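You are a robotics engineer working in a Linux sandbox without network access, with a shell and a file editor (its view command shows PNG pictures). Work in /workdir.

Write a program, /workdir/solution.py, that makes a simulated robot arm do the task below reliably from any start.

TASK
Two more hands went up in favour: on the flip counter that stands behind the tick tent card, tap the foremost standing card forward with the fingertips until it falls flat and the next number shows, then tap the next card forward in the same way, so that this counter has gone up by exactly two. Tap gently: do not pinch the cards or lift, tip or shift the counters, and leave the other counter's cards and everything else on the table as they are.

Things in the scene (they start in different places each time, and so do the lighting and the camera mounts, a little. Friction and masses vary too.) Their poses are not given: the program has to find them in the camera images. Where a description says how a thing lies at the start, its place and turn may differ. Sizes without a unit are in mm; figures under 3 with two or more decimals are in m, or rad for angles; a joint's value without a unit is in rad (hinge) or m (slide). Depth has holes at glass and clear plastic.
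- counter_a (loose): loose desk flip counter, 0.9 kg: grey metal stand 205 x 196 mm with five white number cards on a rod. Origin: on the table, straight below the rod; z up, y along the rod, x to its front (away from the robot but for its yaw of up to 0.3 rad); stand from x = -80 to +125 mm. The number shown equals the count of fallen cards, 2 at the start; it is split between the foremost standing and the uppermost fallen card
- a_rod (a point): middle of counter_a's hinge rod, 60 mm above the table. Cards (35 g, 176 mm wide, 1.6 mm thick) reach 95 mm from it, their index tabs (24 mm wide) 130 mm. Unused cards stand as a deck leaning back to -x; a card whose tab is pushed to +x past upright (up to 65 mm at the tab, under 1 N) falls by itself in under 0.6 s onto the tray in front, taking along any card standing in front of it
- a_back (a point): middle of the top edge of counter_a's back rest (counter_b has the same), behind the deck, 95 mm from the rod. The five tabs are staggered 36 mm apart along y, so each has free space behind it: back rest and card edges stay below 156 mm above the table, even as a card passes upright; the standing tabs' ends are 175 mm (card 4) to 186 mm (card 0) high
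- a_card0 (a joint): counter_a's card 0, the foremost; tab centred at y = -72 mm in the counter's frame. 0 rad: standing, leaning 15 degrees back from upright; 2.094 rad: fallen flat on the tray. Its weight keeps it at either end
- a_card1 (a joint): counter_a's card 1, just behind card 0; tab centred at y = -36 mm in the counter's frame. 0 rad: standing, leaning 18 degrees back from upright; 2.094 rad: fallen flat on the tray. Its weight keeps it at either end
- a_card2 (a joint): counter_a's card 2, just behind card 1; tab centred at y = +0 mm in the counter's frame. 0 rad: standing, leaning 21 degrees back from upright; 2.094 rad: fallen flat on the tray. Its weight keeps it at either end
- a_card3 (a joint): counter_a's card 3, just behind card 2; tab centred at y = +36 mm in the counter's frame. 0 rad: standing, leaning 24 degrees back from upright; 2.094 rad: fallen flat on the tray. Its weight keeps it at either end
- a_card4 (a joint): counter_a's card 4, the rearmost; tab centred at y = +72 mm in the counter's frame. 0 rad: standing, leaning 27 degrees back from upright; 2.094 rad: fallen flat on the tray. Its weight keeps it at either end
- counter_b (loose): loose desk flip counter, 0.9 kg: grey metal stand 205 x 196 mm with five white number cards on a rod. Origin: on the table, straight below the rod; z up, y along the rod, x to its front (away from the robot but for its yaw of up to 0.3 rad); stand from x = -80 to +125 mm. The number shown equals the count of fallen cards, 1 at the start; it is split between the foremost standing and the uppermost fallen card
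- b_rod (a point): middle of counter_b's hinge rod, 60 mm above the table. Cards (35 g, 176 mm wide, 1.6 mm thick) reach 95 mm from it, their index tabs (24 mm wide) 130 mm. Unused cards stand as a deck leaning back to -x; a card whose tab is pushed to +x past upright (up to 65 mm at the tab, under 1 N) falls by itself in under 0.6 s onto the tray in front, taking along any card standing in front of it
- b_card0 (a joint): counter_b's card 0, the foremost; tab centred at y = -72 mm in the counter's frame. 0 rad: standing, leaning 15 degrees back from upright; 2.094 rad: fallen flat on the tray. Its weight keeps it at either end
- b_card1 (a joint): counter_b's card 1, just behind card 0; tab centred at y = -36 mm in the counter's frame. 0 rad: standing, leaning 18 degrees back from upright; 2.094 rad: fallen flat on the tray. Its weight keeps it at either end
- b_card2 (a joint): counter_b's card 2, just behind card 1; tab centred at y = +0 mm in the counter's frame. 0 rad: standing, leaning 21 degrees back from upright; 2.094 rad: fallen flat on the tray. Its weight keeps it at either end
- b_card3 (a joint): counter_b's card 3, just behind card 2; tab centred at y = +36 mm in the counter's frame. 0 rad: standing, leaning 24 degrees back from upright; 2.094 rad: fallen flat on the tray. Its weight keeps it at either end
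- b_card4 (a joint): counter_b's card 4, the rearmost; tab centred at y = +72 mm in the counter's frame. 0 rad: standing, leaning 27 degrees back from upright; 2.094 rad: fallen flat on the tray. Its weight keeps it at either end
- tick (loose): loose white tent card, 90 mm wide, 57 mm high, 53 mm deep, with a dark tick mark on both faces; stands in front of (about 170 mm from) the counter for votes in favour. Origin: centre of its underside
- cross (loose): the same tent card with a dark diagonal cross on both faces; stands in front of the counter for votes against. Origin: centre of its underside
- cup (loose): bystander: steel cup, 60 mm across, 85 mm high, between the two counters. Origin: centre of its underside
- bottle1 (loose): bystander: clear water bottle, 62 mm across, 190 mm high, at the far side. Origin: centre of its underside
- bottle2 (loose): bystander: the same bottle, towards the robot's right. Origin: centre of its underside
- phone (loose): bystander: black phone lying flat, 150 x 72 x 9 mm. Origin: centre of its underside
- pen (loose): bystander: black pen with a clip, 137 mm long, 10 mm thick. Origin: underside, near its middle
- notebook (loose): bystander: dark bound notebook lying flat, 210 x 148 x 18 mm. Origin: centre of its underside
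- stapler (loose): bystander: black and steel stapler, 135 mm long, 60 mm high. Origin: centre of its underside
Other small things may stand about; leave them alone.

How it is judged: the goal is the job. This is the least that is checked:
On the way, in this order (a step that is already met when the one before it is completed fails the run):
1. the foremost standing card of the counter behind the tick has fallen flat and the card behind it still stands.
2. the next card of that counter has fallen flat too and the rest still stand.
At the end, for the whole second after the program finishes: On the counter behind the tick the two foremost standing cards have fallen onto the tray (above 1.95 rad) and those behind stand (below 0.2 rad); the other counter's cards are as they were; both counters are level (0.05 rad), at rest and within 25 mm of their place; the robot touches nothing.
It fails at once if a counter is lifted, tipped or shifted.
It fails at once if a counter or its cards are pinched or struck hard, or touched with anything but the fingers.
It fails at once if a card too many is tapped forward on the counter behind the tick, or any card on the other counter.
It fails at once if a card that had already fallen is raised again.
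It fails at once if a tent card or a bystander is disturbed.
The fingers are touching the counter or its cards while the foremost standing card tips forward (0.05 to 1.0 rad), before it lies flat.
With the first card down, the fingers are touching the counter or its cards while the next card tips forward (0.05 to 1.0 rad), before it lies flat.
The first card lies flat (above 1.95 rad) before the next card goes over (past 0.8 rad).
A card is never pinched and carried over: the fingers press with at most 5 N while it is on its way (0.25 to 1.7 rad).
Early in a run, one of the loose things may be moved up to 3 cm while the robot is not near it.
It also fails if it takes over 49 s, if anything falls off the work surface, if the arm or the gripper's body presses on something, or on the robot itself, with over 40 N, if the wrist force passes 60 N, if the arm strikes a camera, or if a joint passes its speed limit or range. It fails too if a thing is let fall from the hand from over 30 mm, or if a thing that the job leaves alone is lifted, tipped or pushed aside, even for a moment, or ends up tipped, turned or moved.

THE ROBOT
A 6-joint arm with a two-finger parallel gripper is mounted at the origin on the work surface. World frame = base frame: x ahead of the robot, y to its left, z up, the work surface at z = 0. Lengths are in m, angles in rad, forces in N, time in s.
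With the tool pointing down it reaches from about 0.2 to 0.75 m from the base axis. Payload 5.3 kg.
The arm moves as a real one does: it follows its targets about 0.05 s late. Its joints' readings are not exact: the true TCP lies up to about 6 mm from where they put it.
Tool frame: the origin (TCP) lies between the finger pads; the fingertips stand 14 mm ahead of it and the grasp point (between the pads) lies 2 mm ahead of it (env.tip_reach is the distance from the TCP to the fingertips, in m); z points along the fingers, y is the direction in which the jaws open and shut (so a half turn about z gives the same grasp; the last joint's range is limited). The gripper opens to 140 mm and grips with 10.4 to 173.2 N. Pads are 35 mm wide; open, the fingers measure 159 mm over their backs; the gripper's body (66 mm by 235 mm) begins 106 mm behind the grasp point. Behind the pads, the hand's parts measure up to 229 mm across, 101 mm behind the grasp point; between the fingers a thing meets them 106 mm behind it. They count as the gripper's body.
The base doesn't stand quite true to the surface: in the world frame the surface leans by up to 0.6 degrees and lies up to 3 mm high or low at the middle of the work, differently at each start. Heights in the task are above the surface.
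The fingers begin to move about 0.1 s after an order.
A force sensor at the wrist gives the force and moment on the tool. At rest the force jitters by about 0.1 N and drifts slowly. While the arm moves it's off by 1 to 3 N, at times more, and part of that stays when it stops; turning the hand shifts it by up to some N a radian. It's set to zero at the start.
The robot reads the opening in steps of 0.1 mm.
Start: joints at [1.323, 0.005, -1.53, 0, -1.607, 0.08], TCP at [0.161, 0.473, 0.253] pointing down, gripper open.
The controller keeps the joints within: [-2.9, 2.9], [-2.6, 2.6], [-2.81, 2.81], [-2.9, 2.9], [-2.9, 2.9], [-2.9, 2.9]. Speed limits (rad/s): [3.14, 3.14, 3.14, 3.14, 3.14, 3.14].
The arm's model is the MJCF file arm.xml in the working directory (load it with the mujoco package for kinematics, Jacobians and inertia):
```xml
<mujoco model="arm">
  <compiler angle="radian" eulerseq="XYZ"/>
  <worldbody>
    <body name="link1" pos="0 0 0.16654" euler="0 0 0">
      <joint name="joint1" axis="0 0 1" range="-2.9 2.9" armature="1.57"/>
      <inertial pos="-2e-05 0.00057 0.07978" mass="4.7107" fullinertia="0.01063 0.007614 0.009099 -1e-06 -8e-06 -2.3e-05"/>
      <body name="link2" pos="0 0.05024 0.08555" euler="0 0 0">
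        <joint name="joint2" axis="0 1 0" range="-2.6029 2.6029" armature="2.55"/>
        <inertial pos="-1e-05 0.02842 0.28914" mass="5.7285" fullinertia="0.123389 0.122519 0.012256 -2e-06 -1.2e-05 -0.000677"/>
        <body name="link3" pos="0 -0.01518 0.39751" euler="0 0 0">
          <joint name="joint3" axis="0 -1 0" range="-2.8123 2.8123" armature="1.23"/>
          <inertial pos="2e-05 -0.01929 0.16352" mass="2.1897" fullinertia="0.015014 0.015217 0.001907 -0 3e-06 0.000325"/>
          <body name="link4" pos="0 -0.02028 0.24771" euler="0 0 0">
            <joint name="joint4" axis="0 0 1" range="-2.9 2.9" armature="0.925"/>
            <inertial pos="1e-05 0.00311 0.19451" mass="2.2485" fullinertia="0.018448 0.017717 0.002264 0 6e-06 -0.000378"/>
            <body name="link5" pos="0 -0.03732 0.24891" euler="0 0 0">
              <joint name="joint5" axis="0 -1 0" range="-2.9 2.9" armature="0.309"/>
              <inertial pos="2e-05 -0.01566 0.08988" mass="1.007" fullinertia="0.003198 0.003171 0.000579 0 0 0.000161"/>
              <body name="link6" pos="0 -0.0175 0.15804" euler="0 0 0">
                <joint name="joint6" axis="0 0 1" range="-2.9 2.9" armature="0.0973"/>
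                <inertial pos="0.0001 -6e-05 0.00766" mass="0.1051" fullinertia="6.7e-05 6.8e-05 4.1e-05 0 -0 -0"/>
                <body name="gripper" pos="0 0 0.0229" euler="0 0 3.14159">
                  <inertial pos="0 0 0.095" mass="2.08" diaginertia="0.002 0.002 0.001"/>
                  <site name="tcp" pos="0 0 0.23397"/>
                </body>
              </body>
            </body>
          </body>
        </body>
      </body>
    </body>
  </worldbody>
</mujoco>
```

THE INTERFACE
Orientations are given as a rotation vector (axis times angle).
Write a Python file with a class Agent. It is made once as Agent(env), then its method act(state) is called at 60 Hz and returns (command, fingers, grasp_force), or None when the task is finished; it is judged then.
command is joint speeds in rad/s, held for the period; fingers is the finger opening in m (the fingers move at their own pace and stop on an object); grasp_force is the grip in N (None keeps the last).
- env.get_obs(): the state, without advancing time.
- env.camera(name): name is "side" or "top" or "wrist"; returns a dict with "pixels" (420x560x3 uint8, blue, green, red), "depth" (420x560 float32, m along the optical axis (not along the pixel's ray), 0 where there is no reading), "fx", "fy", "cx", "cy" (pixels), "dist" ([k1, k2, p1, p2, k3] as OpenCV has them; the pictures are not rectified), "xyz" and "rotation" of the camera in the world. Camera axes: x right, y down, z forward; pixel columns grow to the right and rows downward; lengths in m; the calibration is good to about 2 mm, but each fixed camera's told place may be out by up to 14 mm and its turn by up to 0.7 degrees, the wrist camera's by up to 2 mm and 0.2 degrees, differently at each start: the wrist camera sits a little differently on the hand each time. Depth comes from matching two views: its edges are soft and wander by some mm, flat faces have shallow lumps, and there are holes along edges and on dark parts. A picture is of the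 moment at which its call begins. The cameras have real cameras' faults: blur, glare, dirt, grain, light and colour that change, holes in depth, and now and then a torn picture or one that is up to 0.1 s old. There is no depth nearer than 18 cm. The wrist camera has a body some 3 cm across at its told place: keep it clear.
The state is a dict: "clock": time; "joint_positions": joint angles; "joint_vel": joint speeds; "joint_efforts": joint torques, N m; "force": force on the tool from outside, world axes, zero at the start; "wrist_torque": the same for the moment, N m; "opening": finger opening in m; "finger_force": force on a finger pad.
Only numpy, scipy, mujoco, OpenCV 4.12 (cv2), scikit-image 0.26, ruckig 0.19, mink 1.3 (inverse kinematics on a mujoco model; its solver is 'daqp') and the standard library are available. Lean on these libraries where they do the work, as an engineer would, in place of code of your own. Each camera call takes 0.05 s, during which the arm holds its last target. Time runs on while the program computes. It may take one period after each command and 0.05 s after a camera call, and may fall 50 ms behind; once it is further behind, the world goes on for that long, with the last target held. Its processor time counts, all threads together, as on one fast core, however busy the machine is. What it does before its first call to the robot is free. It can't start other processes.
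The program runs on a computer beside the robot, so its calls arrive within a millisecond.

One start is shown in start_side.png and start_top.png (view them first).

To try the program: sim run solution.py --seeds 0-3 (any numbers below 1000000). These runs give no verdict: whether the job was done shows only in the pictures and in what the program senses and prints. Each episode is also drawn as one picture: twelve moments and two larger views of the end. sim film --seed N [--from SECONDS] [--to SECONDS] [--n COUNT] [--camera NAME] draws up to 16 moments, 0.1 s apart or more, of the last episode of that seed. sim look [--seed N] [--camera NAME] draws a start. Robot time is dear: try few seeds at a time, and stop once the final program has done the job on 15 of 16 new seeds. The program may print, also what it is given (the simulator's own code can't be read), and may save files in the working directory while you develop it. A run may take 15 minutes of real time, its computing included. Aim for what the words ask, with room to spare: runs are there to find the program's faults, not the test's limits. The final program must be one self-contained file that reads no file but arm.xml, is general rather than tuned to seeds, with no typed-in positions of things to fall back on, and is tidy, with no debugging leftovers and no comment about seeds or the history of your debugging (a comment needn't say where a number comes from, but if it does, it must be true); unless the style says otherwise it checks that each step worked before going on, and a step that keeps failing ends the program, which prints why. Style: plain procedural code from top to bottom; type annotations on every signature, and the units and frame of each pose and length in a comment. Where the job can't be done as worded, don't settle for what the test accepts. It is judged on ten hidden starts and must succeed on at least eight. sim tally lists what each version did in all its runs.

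View /workdir/start_side.png

View /workdir/start_top.png

```bash
cd /workdir; ls -la; sim --help; cat arm.xml | head -5; nproc; python -V
```

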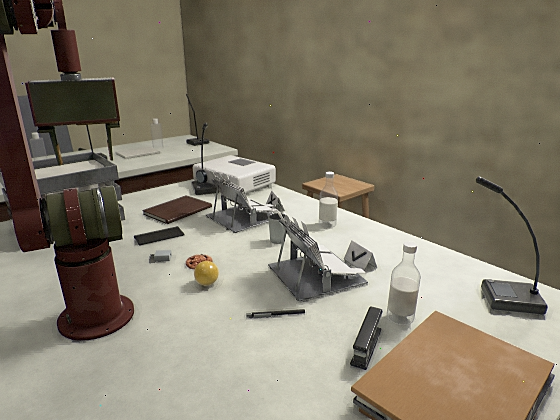

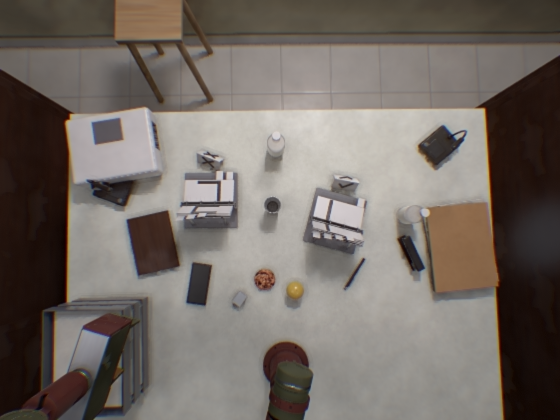

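```text
total 608
drwxr-xr-x  3 agent agent   4096 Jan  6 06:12 .
drwxr-xr-x 23 root  root    4096 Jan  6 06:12 ..
-rw-r--r--  1 agent agent   2087 Jan  1  1970 arm.xml
drwxr-xr-x  2 agent agent   4096 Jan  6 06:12 pics
-rw-r--r--  1 agent agent 371145 Jan  1  1970 start_side.png
-rw-r--r--  1 agent agent 231225 Jan  1  1970 start_top.png
usage: sim [-h] {run,look,film,tally} ...

positional arguments:
  {run,look,film,tally}

options:
  -h, --help            show this help message and exit
<mujoco model="arm">
  <compiler angle="radian" eulerseq="XYZ"/>
  <worldbody>
    <body name="link1" pos="0 0 0.16654" euler="0 0 0">
      <joint name="joint1" axis="0 0 1" range="-2.9 2.9" armature="1.57"/>
4
Python 3.13.15
```

```bash
cd /workdir; sim run --help; sim look --help; sim film --help; ls pics; python -c "
import cv2
for n in ['side','top']:
    im=cv2.imread(f'start_{n}.png');print(im.shape)
im=cv2.imread('start_top.png')[120:280,160:400];cv2.imwrite('/tmp/t.png',cv2.resize(im,None,fx=5,fy=5,interpolation=cv2.INTER_CUBIC))
im=cv2.imread('start_side.png')[150:320,180:420];cv2.imwrite('/tmp/s.png',cv2.resize(im,None,fx=5,fy=5,interpolation=cv2.INTER_CUBIC))
"; python -c "import matplotlib"
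```

View /tmp/t.png

View /tmp/s.png

```text
usage: sim run [-h] [--seeds SEEDS] [--film] program

positional arguments:
  program

options:
  -h, --help     show this help message and exit
  --seeds SEEDS
  --film
usage: sim look [-h] [--seed SEED] [--camera CAMERA]

options:
  -h, --help       show this help message and exit
  --seed SEED
  --camera CAMERA
usage: sim film [-h] [--seed SEED] [--from START] [--to STOP] [--n N]
                [--camera CAMERA]

options:
  -h, --help       show this help message and exit
  --seed SEED
  --from START
  --to STOP
  --n N
  --camera CAMERA
(420, 560, 3)
(420, 560, 3)
Traceback (most recent call last):
  File "<string>", line 1, in <module>
    import matplotlib
ModuleNotFoundError: No module named 'matplotlib'
```

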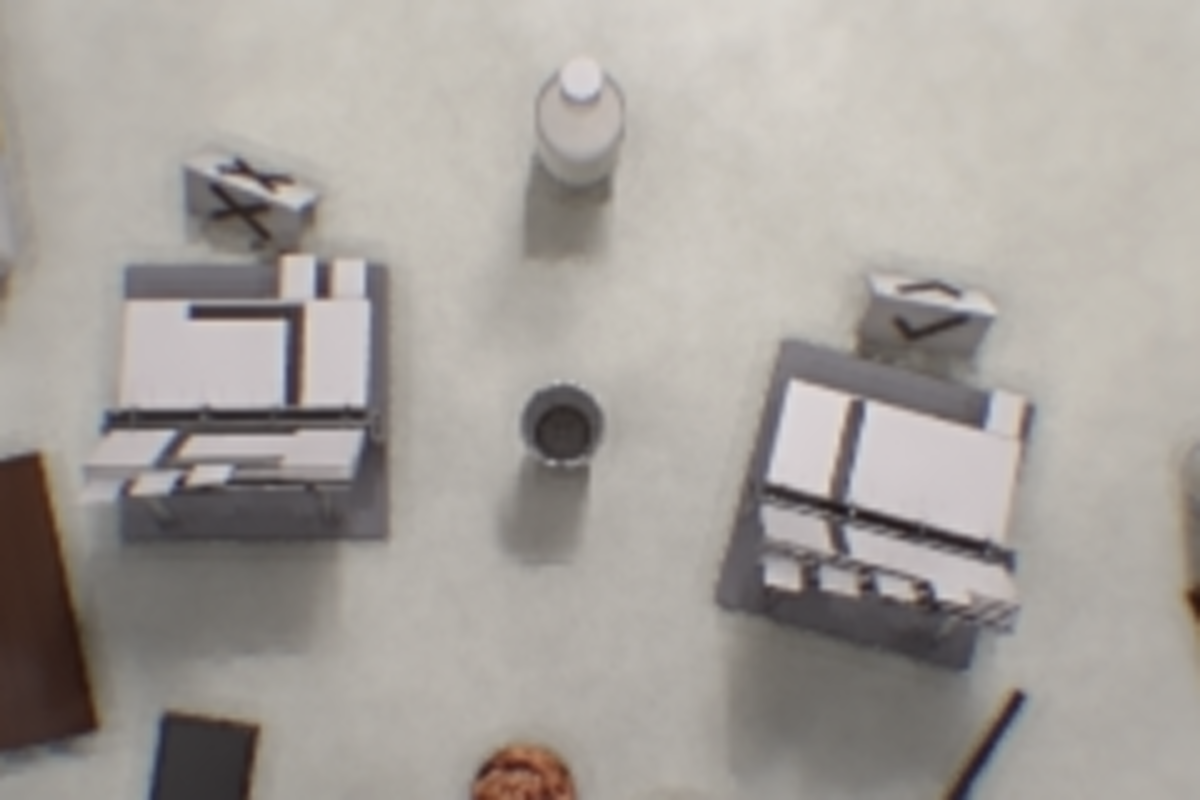

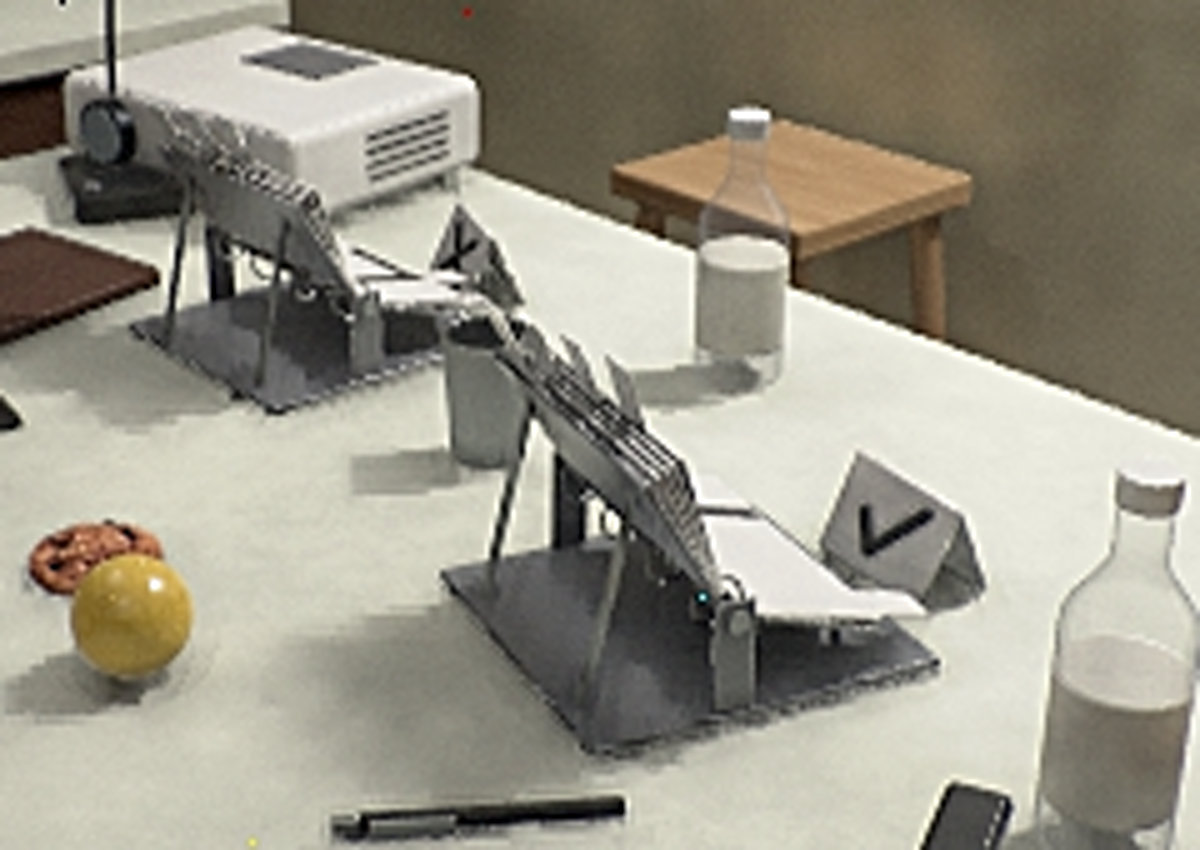

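```bash
cd /workdir; for s in 1 2 3 4 5 6; do sim look --seed $s --camera top; done; sim look --seed 1 --camera wrist; ls pics
mkdir -p dev data; cat > dev/grab.py <<'E'
import pickle, numpy as np, time
class Agent:
    def __init__(s, env):
        s.env=env
        d={n:env.camera(n) for n in ['top','side','wrist']}
        d['state']=env.get_obs()
        pickle.dump(d,open(f'/workdir/data/g_{int(time.time()*10)}.pkl','wb'))
        for n in ['top','side','wrist']:
            print(n,{k:v for k,v in d[n].items() if k not in('pixels','depth')})
        print(d['state'],env.tip_reach,[a for a in dir(env) if a[0]!='_'])
    def act(s,st): return None
E
sim run dev/grab.py --seeds 0-0; ls data
```

```text
picture: /workdir/pics/look_1.png
picture: /workdir/pics/look_2.png
picture: /workdir/pics/look_3.png
picture: /workdir/pics/look_4.png
picture: /workdir/pics/look_5.png
picture: /workdir/pics/look_6.png
picture: /workdir/pics/look_7.png
look_1.png
look_2.png
look_3.png
look_4.png
look_5.png
look_6.png
look_7.png
seed 0: ran (1.82 s, 0.37 s of it while the program computed)
  peaks (forces smoothed over 0.04 s; joint_speed as a share of its limit): {'wrist_N': 0.07, 'joint_speed': 0.0}
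  printed:
    top {'fx': 343.7175, 'fy': 343.1925, 'cx': 281.565, 'cy': 212.78125, 'dist': array([-0.05363,  0.0599 ,  0.00045,  0.00134, -0.0205 ]), 'xyz': array([ 4.93810448e-01, -1.94570694e-04,  1.24991185e+00]), 'rotation': array([-2.16955005,  2.19833909, -0.07268442])}
    side {'fx': 405.2241666666667, 'fy': 405.0491666666667, 'cx': 279.6808333333333, 'cy': 214.36499999999998, 'dist': array([-7.390e-03, -5.318e-02, -5.800e-04,  2.000e-05,  3.621e-02]), 'xyz': array([-0.17231368, -0.87086666,  0.55825499]), 'rotation': array([-1.85698623,  0.6834061 , -0.4616311 ])}
    wrist {'fx': 237.40499999999997, 'fy': 253.39999999999998, 'cx': 289.33500000000004, 'cy': 200.96, 'dist': array([0., 0., 0., 0., 0.]), 'xyz': array([0.19571235, 0.55291702, 0.44485663]), 'rotation': array([ 2.83978525, -0.46940357, -0.06284126])}
    {'clock': 0.5167, 'joint_positions': array([ 1.32320274e+00,  5.60345059e-03, -1.53024442e+00,  1.68952071e-04,
           -1.60670406e+00,  8.01998128e-02]), 'joint_vel': array([-9.79579106e-04, -5.15805309e-04, -1.24889400e-03,  1.54720184e-04,
           -9.83029244e-05, -3.88881409e-04]), 'joint_efforts': array([-2.90768040e-02, -3.48600992e+01,  3.74077165e+01, -2.47830975e+00,
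            2.34072941e-02,  2.93236404e-03]), 'force': array([ 0.19694639, -0.14172613, -0.09744553]), 'wrist_torque': array([-0.0022548 ,  0.00592288, -0.00491263]), 'finger_force': 0.0, 'opening': 0.140288} 0.014 ['MotionError', 'camera', 'get_obs', 'tip_reach']
1 run
g_17992162509.pkl
```

```bash
cd /workdir; python -c "
import cv2,numpy as np,pickle,glob,mujoco
from scipy.spatial.transform import Rotation as R
ims=[cv2.imread(f'pics/look_{i}.png') for i in range(1,7)];print(ims[0].shape)
cv2.imwrite('/tmp/a.png',np.vstack([np.hstack(ims[:3]),np.hstack(ims[3:])]))
d=pickle.load(open(glob.glob('data/g*')[0],'rb'))
m=mujoco.MjModel.from_xml_path('arm.xml');D=mujoco.MjData(m);D.qpos[:]=d['state']['joint_positions'];mujoco.mj_forward(m,D)
p=D.site_xpos[0];Rt=D.site_xmat[0].reshape(3,3);print(p,Rt)
w=d['wrist'];print(Rt.T@(w['xyz']-p),Rt.T@R.from_rotvec(w['rotation']).as_matrix())
rows=[]
for n in ['top','wrist']:
  c=d[n];z=c['depth'];v,u=np.mgrid[:420,:560]
  P=np.stack([(u-c['cx'])/c['fx']*z,(v-c['cy'])/c['fy']*z,z],-1)@R.from_rotvec(c['rotation']).as_matrix().T+c['xyz']
  h=cv2.applyColorMap(np.clip((P[...,2]+.02)/.22*255,0,255).astype('u1'),cv2.COLORMAP_TURBO);h[z==0]=0
  rows.append(np.hstack([c['pixels'],h]))
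cv2.imwrite('/tmp/b.png',cv2.resize(np.vstack(rows),None,fx=1.5,fy=1.5))
"
```

View /tmp/a.png

View /tmp/b.png

```text
(420, 560, 3)
[0.16083263 0.47315998 0.25202727] [[ 3.21946333e-01  9.46757836e-01 -3.98785460e-04]
 [ 9.46757423e-01 -3.21946567e-01 -8.88643512e-04]
 [-9.69717818e-04 -9.14575741e-05 -9.99999526e-01]]
[ 0.08655297  0.00732751 -0.19291405] [[ 1.56384838e-04 -9.65039541e-01 -2.62104291e-01]
 [ 9.99999983e-01  1.26690130e-04  1.30191879e-04]
 [-9.24342845e-05 -2.62104307e-01  9.65039545e-01]]
```

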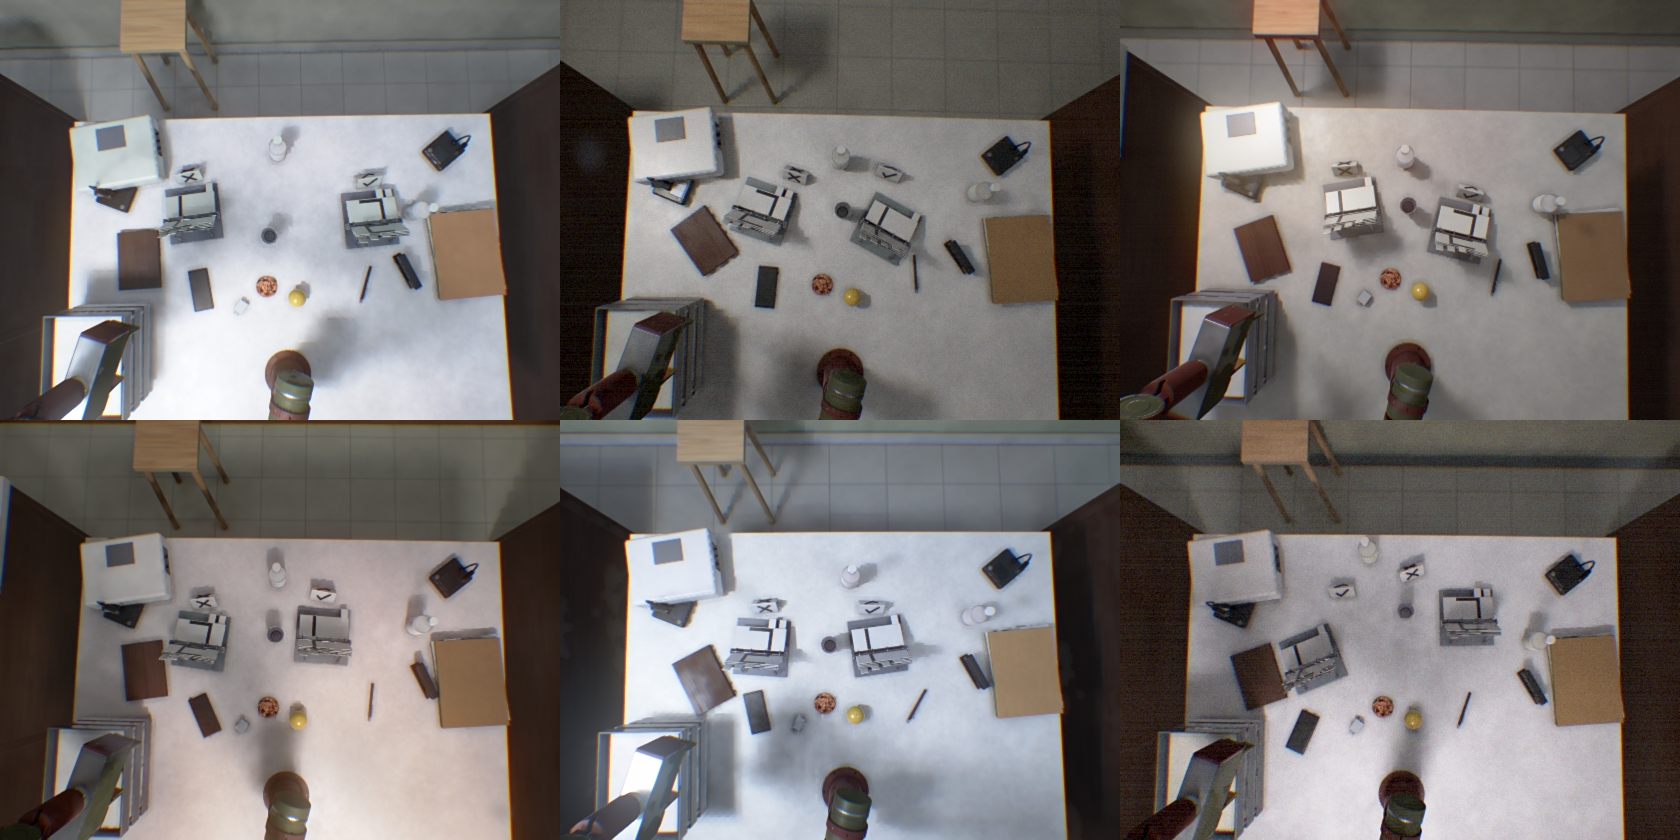

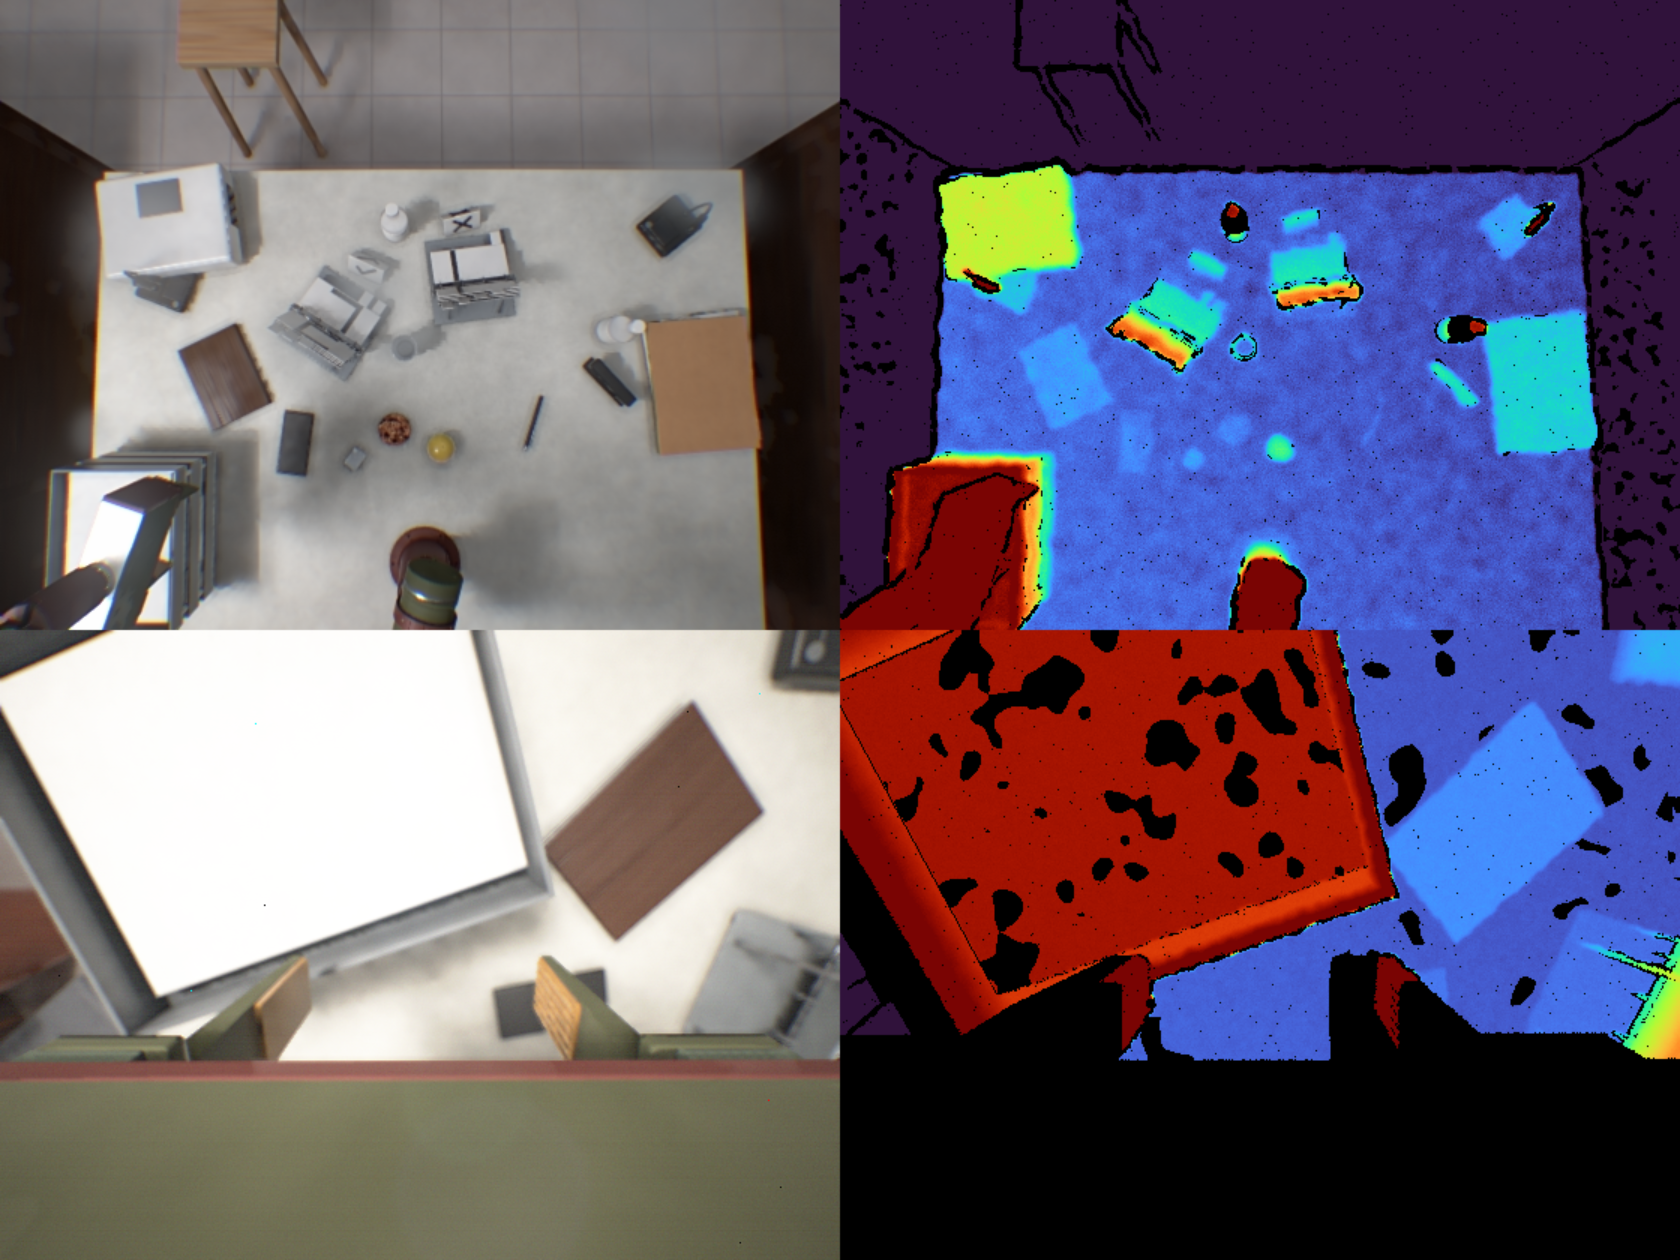

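```bash
cd /workdir; for s in $(seq 7 30); do sim look --seed $s --camera top >/dev/null; done; python -c "
import cv2,numpy as np
ims=[cv2.resize(cv2.imread(f'pics/look_{i}.png')[100:310,120:460],None,fx=1.4,fy=1.4,interpolation=cv2.INTER_CUBIC) for i in range(8,32)]
cv2.imwrite('/tmp/a.png',np.vstack([np.hstack(ims[i:i+4]) for i in range(0,24,4)]))"
```

View /tmp/a.png

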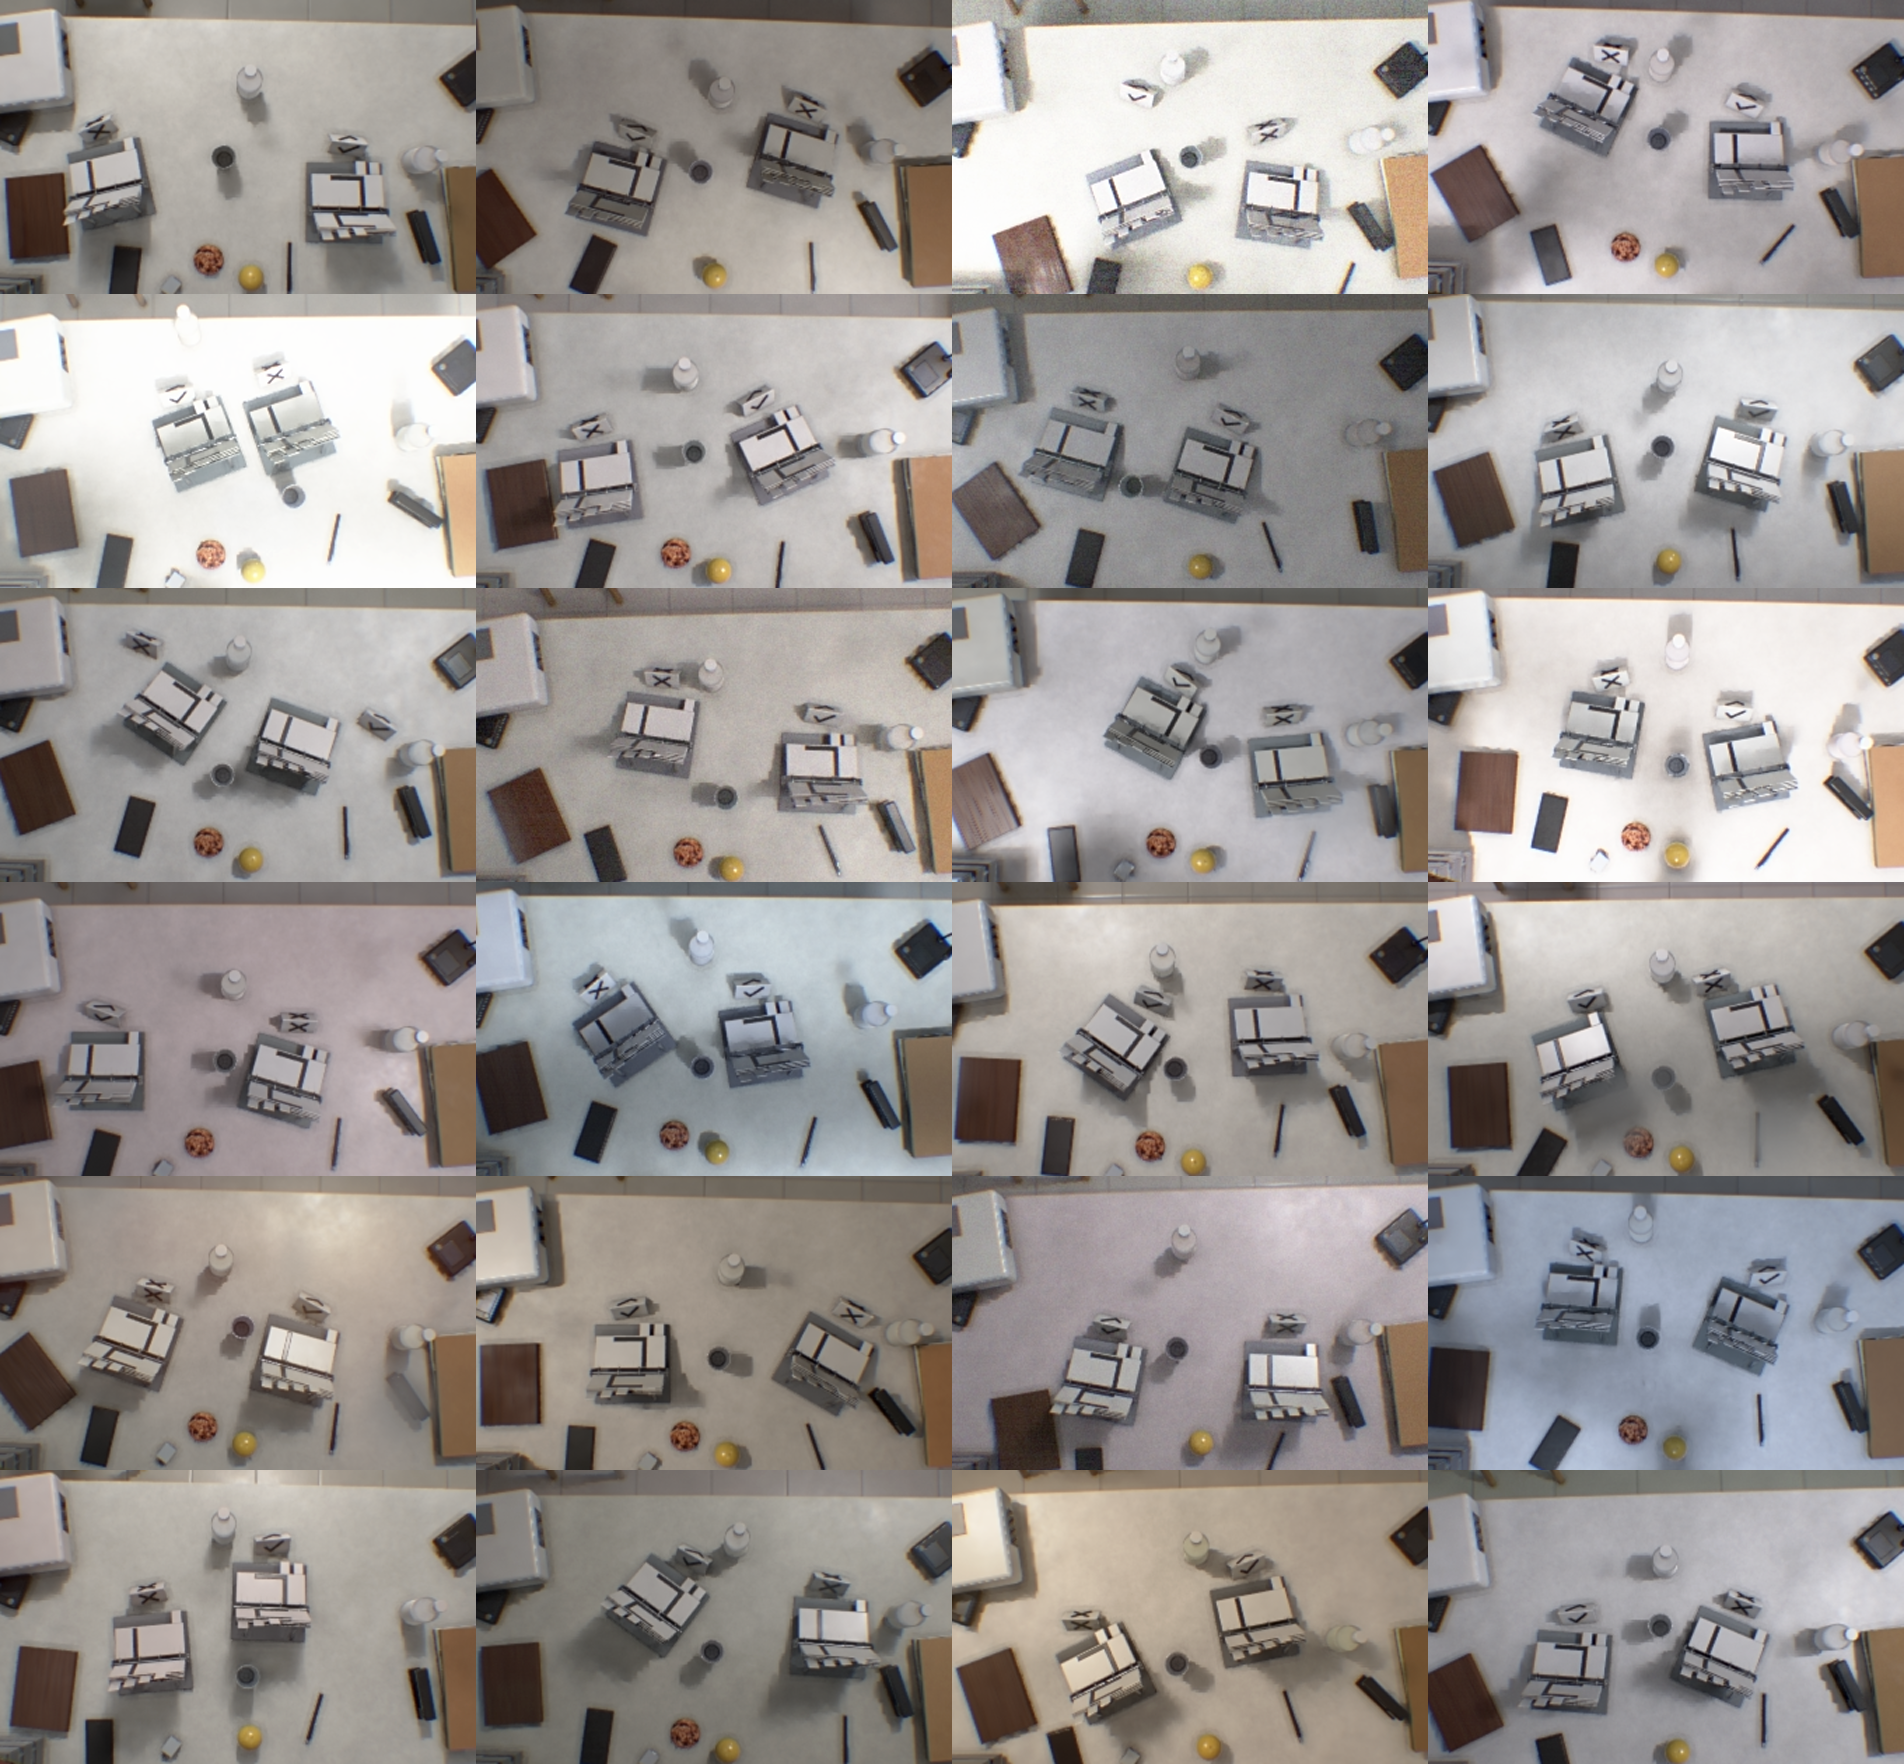

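```bash
cd /workdir; cat > dev/base.py <<'E'
import numpy as np, cv2, mujoco, mink
from ruckig import Ruckig, InputParameter, Trajectory, Synchronization
from scipy.spatial.transform import Rotation
DT=1/60
MODEL=mujoco.MjModel.from_xml_path('arm.xml')
def rot(yaw,tilt): return Rotation.from_euler('ZY',[yaw,-tilt]).as_matrix()@np.diag([1.,-1,-1])
def cloud(c):
    v,u=np.mgrid[:420,:560]
    K=np.array([[c['fx'],0,c['cx']],[0,c['fy'],c['cy']],[0,0,1]])
    n=cv2.undistortPoints(np.stack([u,v],-1).reshape(-1,1,2).astype('f4'),K,np.asarray(c['dist'])).reshape(-1,2)
    z=c['depth'].ravel();ok=z>0
    return (np.c_[n,np.ones(len(n))]*z[:,None])[ok]@Rotation.from_rotvec(c['rotation']).as_matrix().T+c['xyz']
def plane(P):
    Q=P[(abs(P[:,2])<.04)&(P[:,0]>.1)&(P[:,0]<.9)&(abs(P[:,1])<.6)][::5];A=np.c_[Q[:,:2],np.ones(len(Q))]
    w=np.array([0,0,np.median(Q[:,2])])
    for t in(.015,.008,.005,.003,.003):
        k=abs(A@w-Q[:,2])<t;w=np.linalg.lstsq(A[k],Q[k,2],rcond=None)[0]
    return w
CELL=.005;LO=np.array([.1,-.65]);SH=(190,260)
def hmap(P):
    ij=np.floor((P[:,:2]-LO)/CELL+.5).astype(int);k=(ij>=0).all(1)&(ij<SH).all(1)&(P[:,2]>-.03)
    H=np.full(SH,-1,'f4');np.maximum.at(H,tuple(ij[k].T),P[k,2].astype('f4'));return H
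def counter_h(x,y):
    h=np.where((x>-.08)&(x<.125)&(abs(y)<.098),.005,np.nan)
    w=abs(y)<.088
    h=np.where(w&(x>=0)&(x<.093),.062-.23*x,h)
    h=np.where(w&(x<0)&(x>-.052),np.minimum(.06-x/.34,.155),h)
    return h
def tent_h(x,y):
    h=np.where((abs(x)<.04)&(abs(y)<.06),0.,np.nan)
    return np.where((abs(x)<.0265)&(abs(y)<.045),.057*(1-abs(x)/.0265),h)
def match(H,f,r,n,sep):
    g=np.arange(-r,r+1)*CELL;X,Y=np.meshgrid(g,g,indexing='ij')
    V=(H>-.5).astype('f4');Hh=np.clip(H,0,.16)*V;pad=lambda a:np.pad(a,r)
    cc=lambda a,t:cv2.matchTemplate(pad(a),t.astype('f4'),cv2.TM_CCORR)
    S=[];yaws=np.arange(-1,1.01,.08)
    for a in yaws:
        T=f(np.cos(a)*X+np.sin(a)*Y,-np.sin(a)*X+np.cos(a)*Y);M=~np.isnan(T);T=np.nan_to_num(T)
        S.append((2*cc(Hh,T)-cc(Hh*Hh,M)*1-0)/ (T*T).sum()  - 0 - (cc(Hh*Hh,M)*0))
        e=cc(Hh*Hh,M)-2*cc(Hh,T)+cc(V,T*T)+.3*((T*T).sum()-cc(V,T*T));S[-1]=e/(T*T).sum()
    S=np.array(S);out=[]
    I,J=np.mgrid[:SH[0],:SH[1]]
    for _ in range(n):
        a,i,j=np.unravel_index(S.argmin(),S.shape);out.append((*(LO+CELL*np.array([i,j])),yaws[a],S[a,i,j]))
        S[:,np.hypot(I-i,J-j)*CELL<sep]=9
    return np.array(out)
class Arm:
    def __init__(s,env):
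        s.env=env;s.q=np.array(env.get_obs()['joint_positions']);s.cfg=mink.Configuration(MODEL);s.cfg.update(s.q)
        s.task=mink.FrameTask('tcp','site',1.,1.);T=s.cfg.get_transform_frame_to_world('tcp','site');R=T.rotation().as_matrix()
        s.pose=np.r_[T.translation(),np.arctan2(R[1,0],R[0,0]),0]
    def move(s,goal,v=.35):
        i=InputParameter(5);i.current_position=list(s.pose);i.target_position=list(goal);i.max_velocity=[v]*3+[1.2,1.];i.max_acceleration=[1.]*3+[3,3];i.max_jerk=[6.]*3+[20,20];i.synchronization=Synchronization.Phase
        tr=Trajectory(5);Ruckig(5).calculate(i,tr)
        for t in np.arange(DT,tr.duration+DT,DT):
            p=np.array(tr.at_time(min(t,tr.duration))[0])
            s.task.set_target(mink.SE3.from_rotation_and_translation(mink.SO3.from_matrix(rot(p[3],p[4])),p[:3]))
            qd=mink.solve_ik(s.cfg,[s.task],DT,'daqp',damping=1e-6);s.cfg.integrate_inplace(qd,DT)
            yield qd,0.,20.
        s.pose=np.array(goal)
        for _ in range(20): yield np.zeros(6),0.,20.
E
cat dev/base.py > dev/collect.py; cat >> dev/collect.py <<'E'
import pickle,time
def job(env):
    rec=[]
    def snap(n,tag):
        c=env.camera(n);c['tag']=tag;c['state']=env.get_obs();rec.append(c);return c
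    P=cloud(snap('top','top'));snap('side','side');w=plane(P);P[:,2]-=P[:,:2]@w[:2]+w[2];H=hmap(P)
    C=match(H,counter_h,32,3,.15);T=match(H,tent_h,15,4,.08);print(w,C.round(3),T.round(3),env.get_obs()['clock'],sep='\n')
    arm=Arm(env);yield from arm.move(arm.pose+[0,0,.08,0,0])
    for c in sorted(C[:2],key=lambda c:-c[1]):
        for k,(x,z,t) in enumerate([(-.11,.26,0),(-.03,.25,-.35),(0.02,.25,.35),(.09,.25,.2)]):
            g=np.r_[c[0]+x*np.cos(c[2]),c[1]+x*np.sin(c[2]),z,c[2],t]
            yield from arm.move(g)
            s=snap('wrist',f'v{k}');s['c']=c;print(k,(s['state']['joint_positions']-arm.cfg.q).round(4),s['state']['clock'])
    pickle.dump(rec,open(f'/workdir/data/c_{int(time.time()*10)}_{int(C[0,0]*1000)}.pkl','wb'))
class Agent:
    def __init__(s,env): s.g=job(env)
    def act(s,st): return next(s.g,None)
E
python -c "
import sys;sys.path.insert(0,'dev');from base import *
import pickle,glob,time
d=pickle.load(open(glob.glob('data/g*')[0],'rb'));t=time.time()
P=cloud(d['top']);w=plane(P);P[:,2]-=P[:,:2]@w[:2]+w[2];H=hmap(P);print(w)
print(match(H,counter_h,32,4,.15).round(3));print(match(H,tent_h,15,5,.08).round(3),time.time()-t)
k=(P[:,2]>.2)&(P[:,0]>.35);print(np.unique((P[k]*20).round()/20,axis=0))
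"
```

```text
[-0.00308599  0.00789142  0.00436896]
[[ 0.56   0.23  -0.52   0.09 ]
 [ 0.66  -0.115  0.12   0.108]
 [ 1.03   0.645  0.52   0.3  ]
 [ 1.045 -0.26   0.2    0.3  ]]
[[ 0.82  -0.09   0.28   0.113]
 [ 0.715  0.135 -0.44   0.138]
 [ 1.     0.395 -0.44   0.3  ]
 [ 1.03   0.525 -0.2    0.3  ]
 [ 1.04   0.605 -0.04   0.3  ]] 0.843848466873169
[[ 0.65  0.5   0.3 ]
 [ 0.65  0.55  0.25]
 [ 0.65  0.55  0.3 ]
 [ 0.65  0.6   0.2 ]
 [ 0.65  0.6   0.25]
 [ 0.7  -0.5   0.3 ]
 [ 0.75 -0.55  0.25]
 [ 0.75 -0.55  0.3 ]
 [ 0.75 -0.5   0.25]
 [ 0.75 -0.5   0.3 ]]
```

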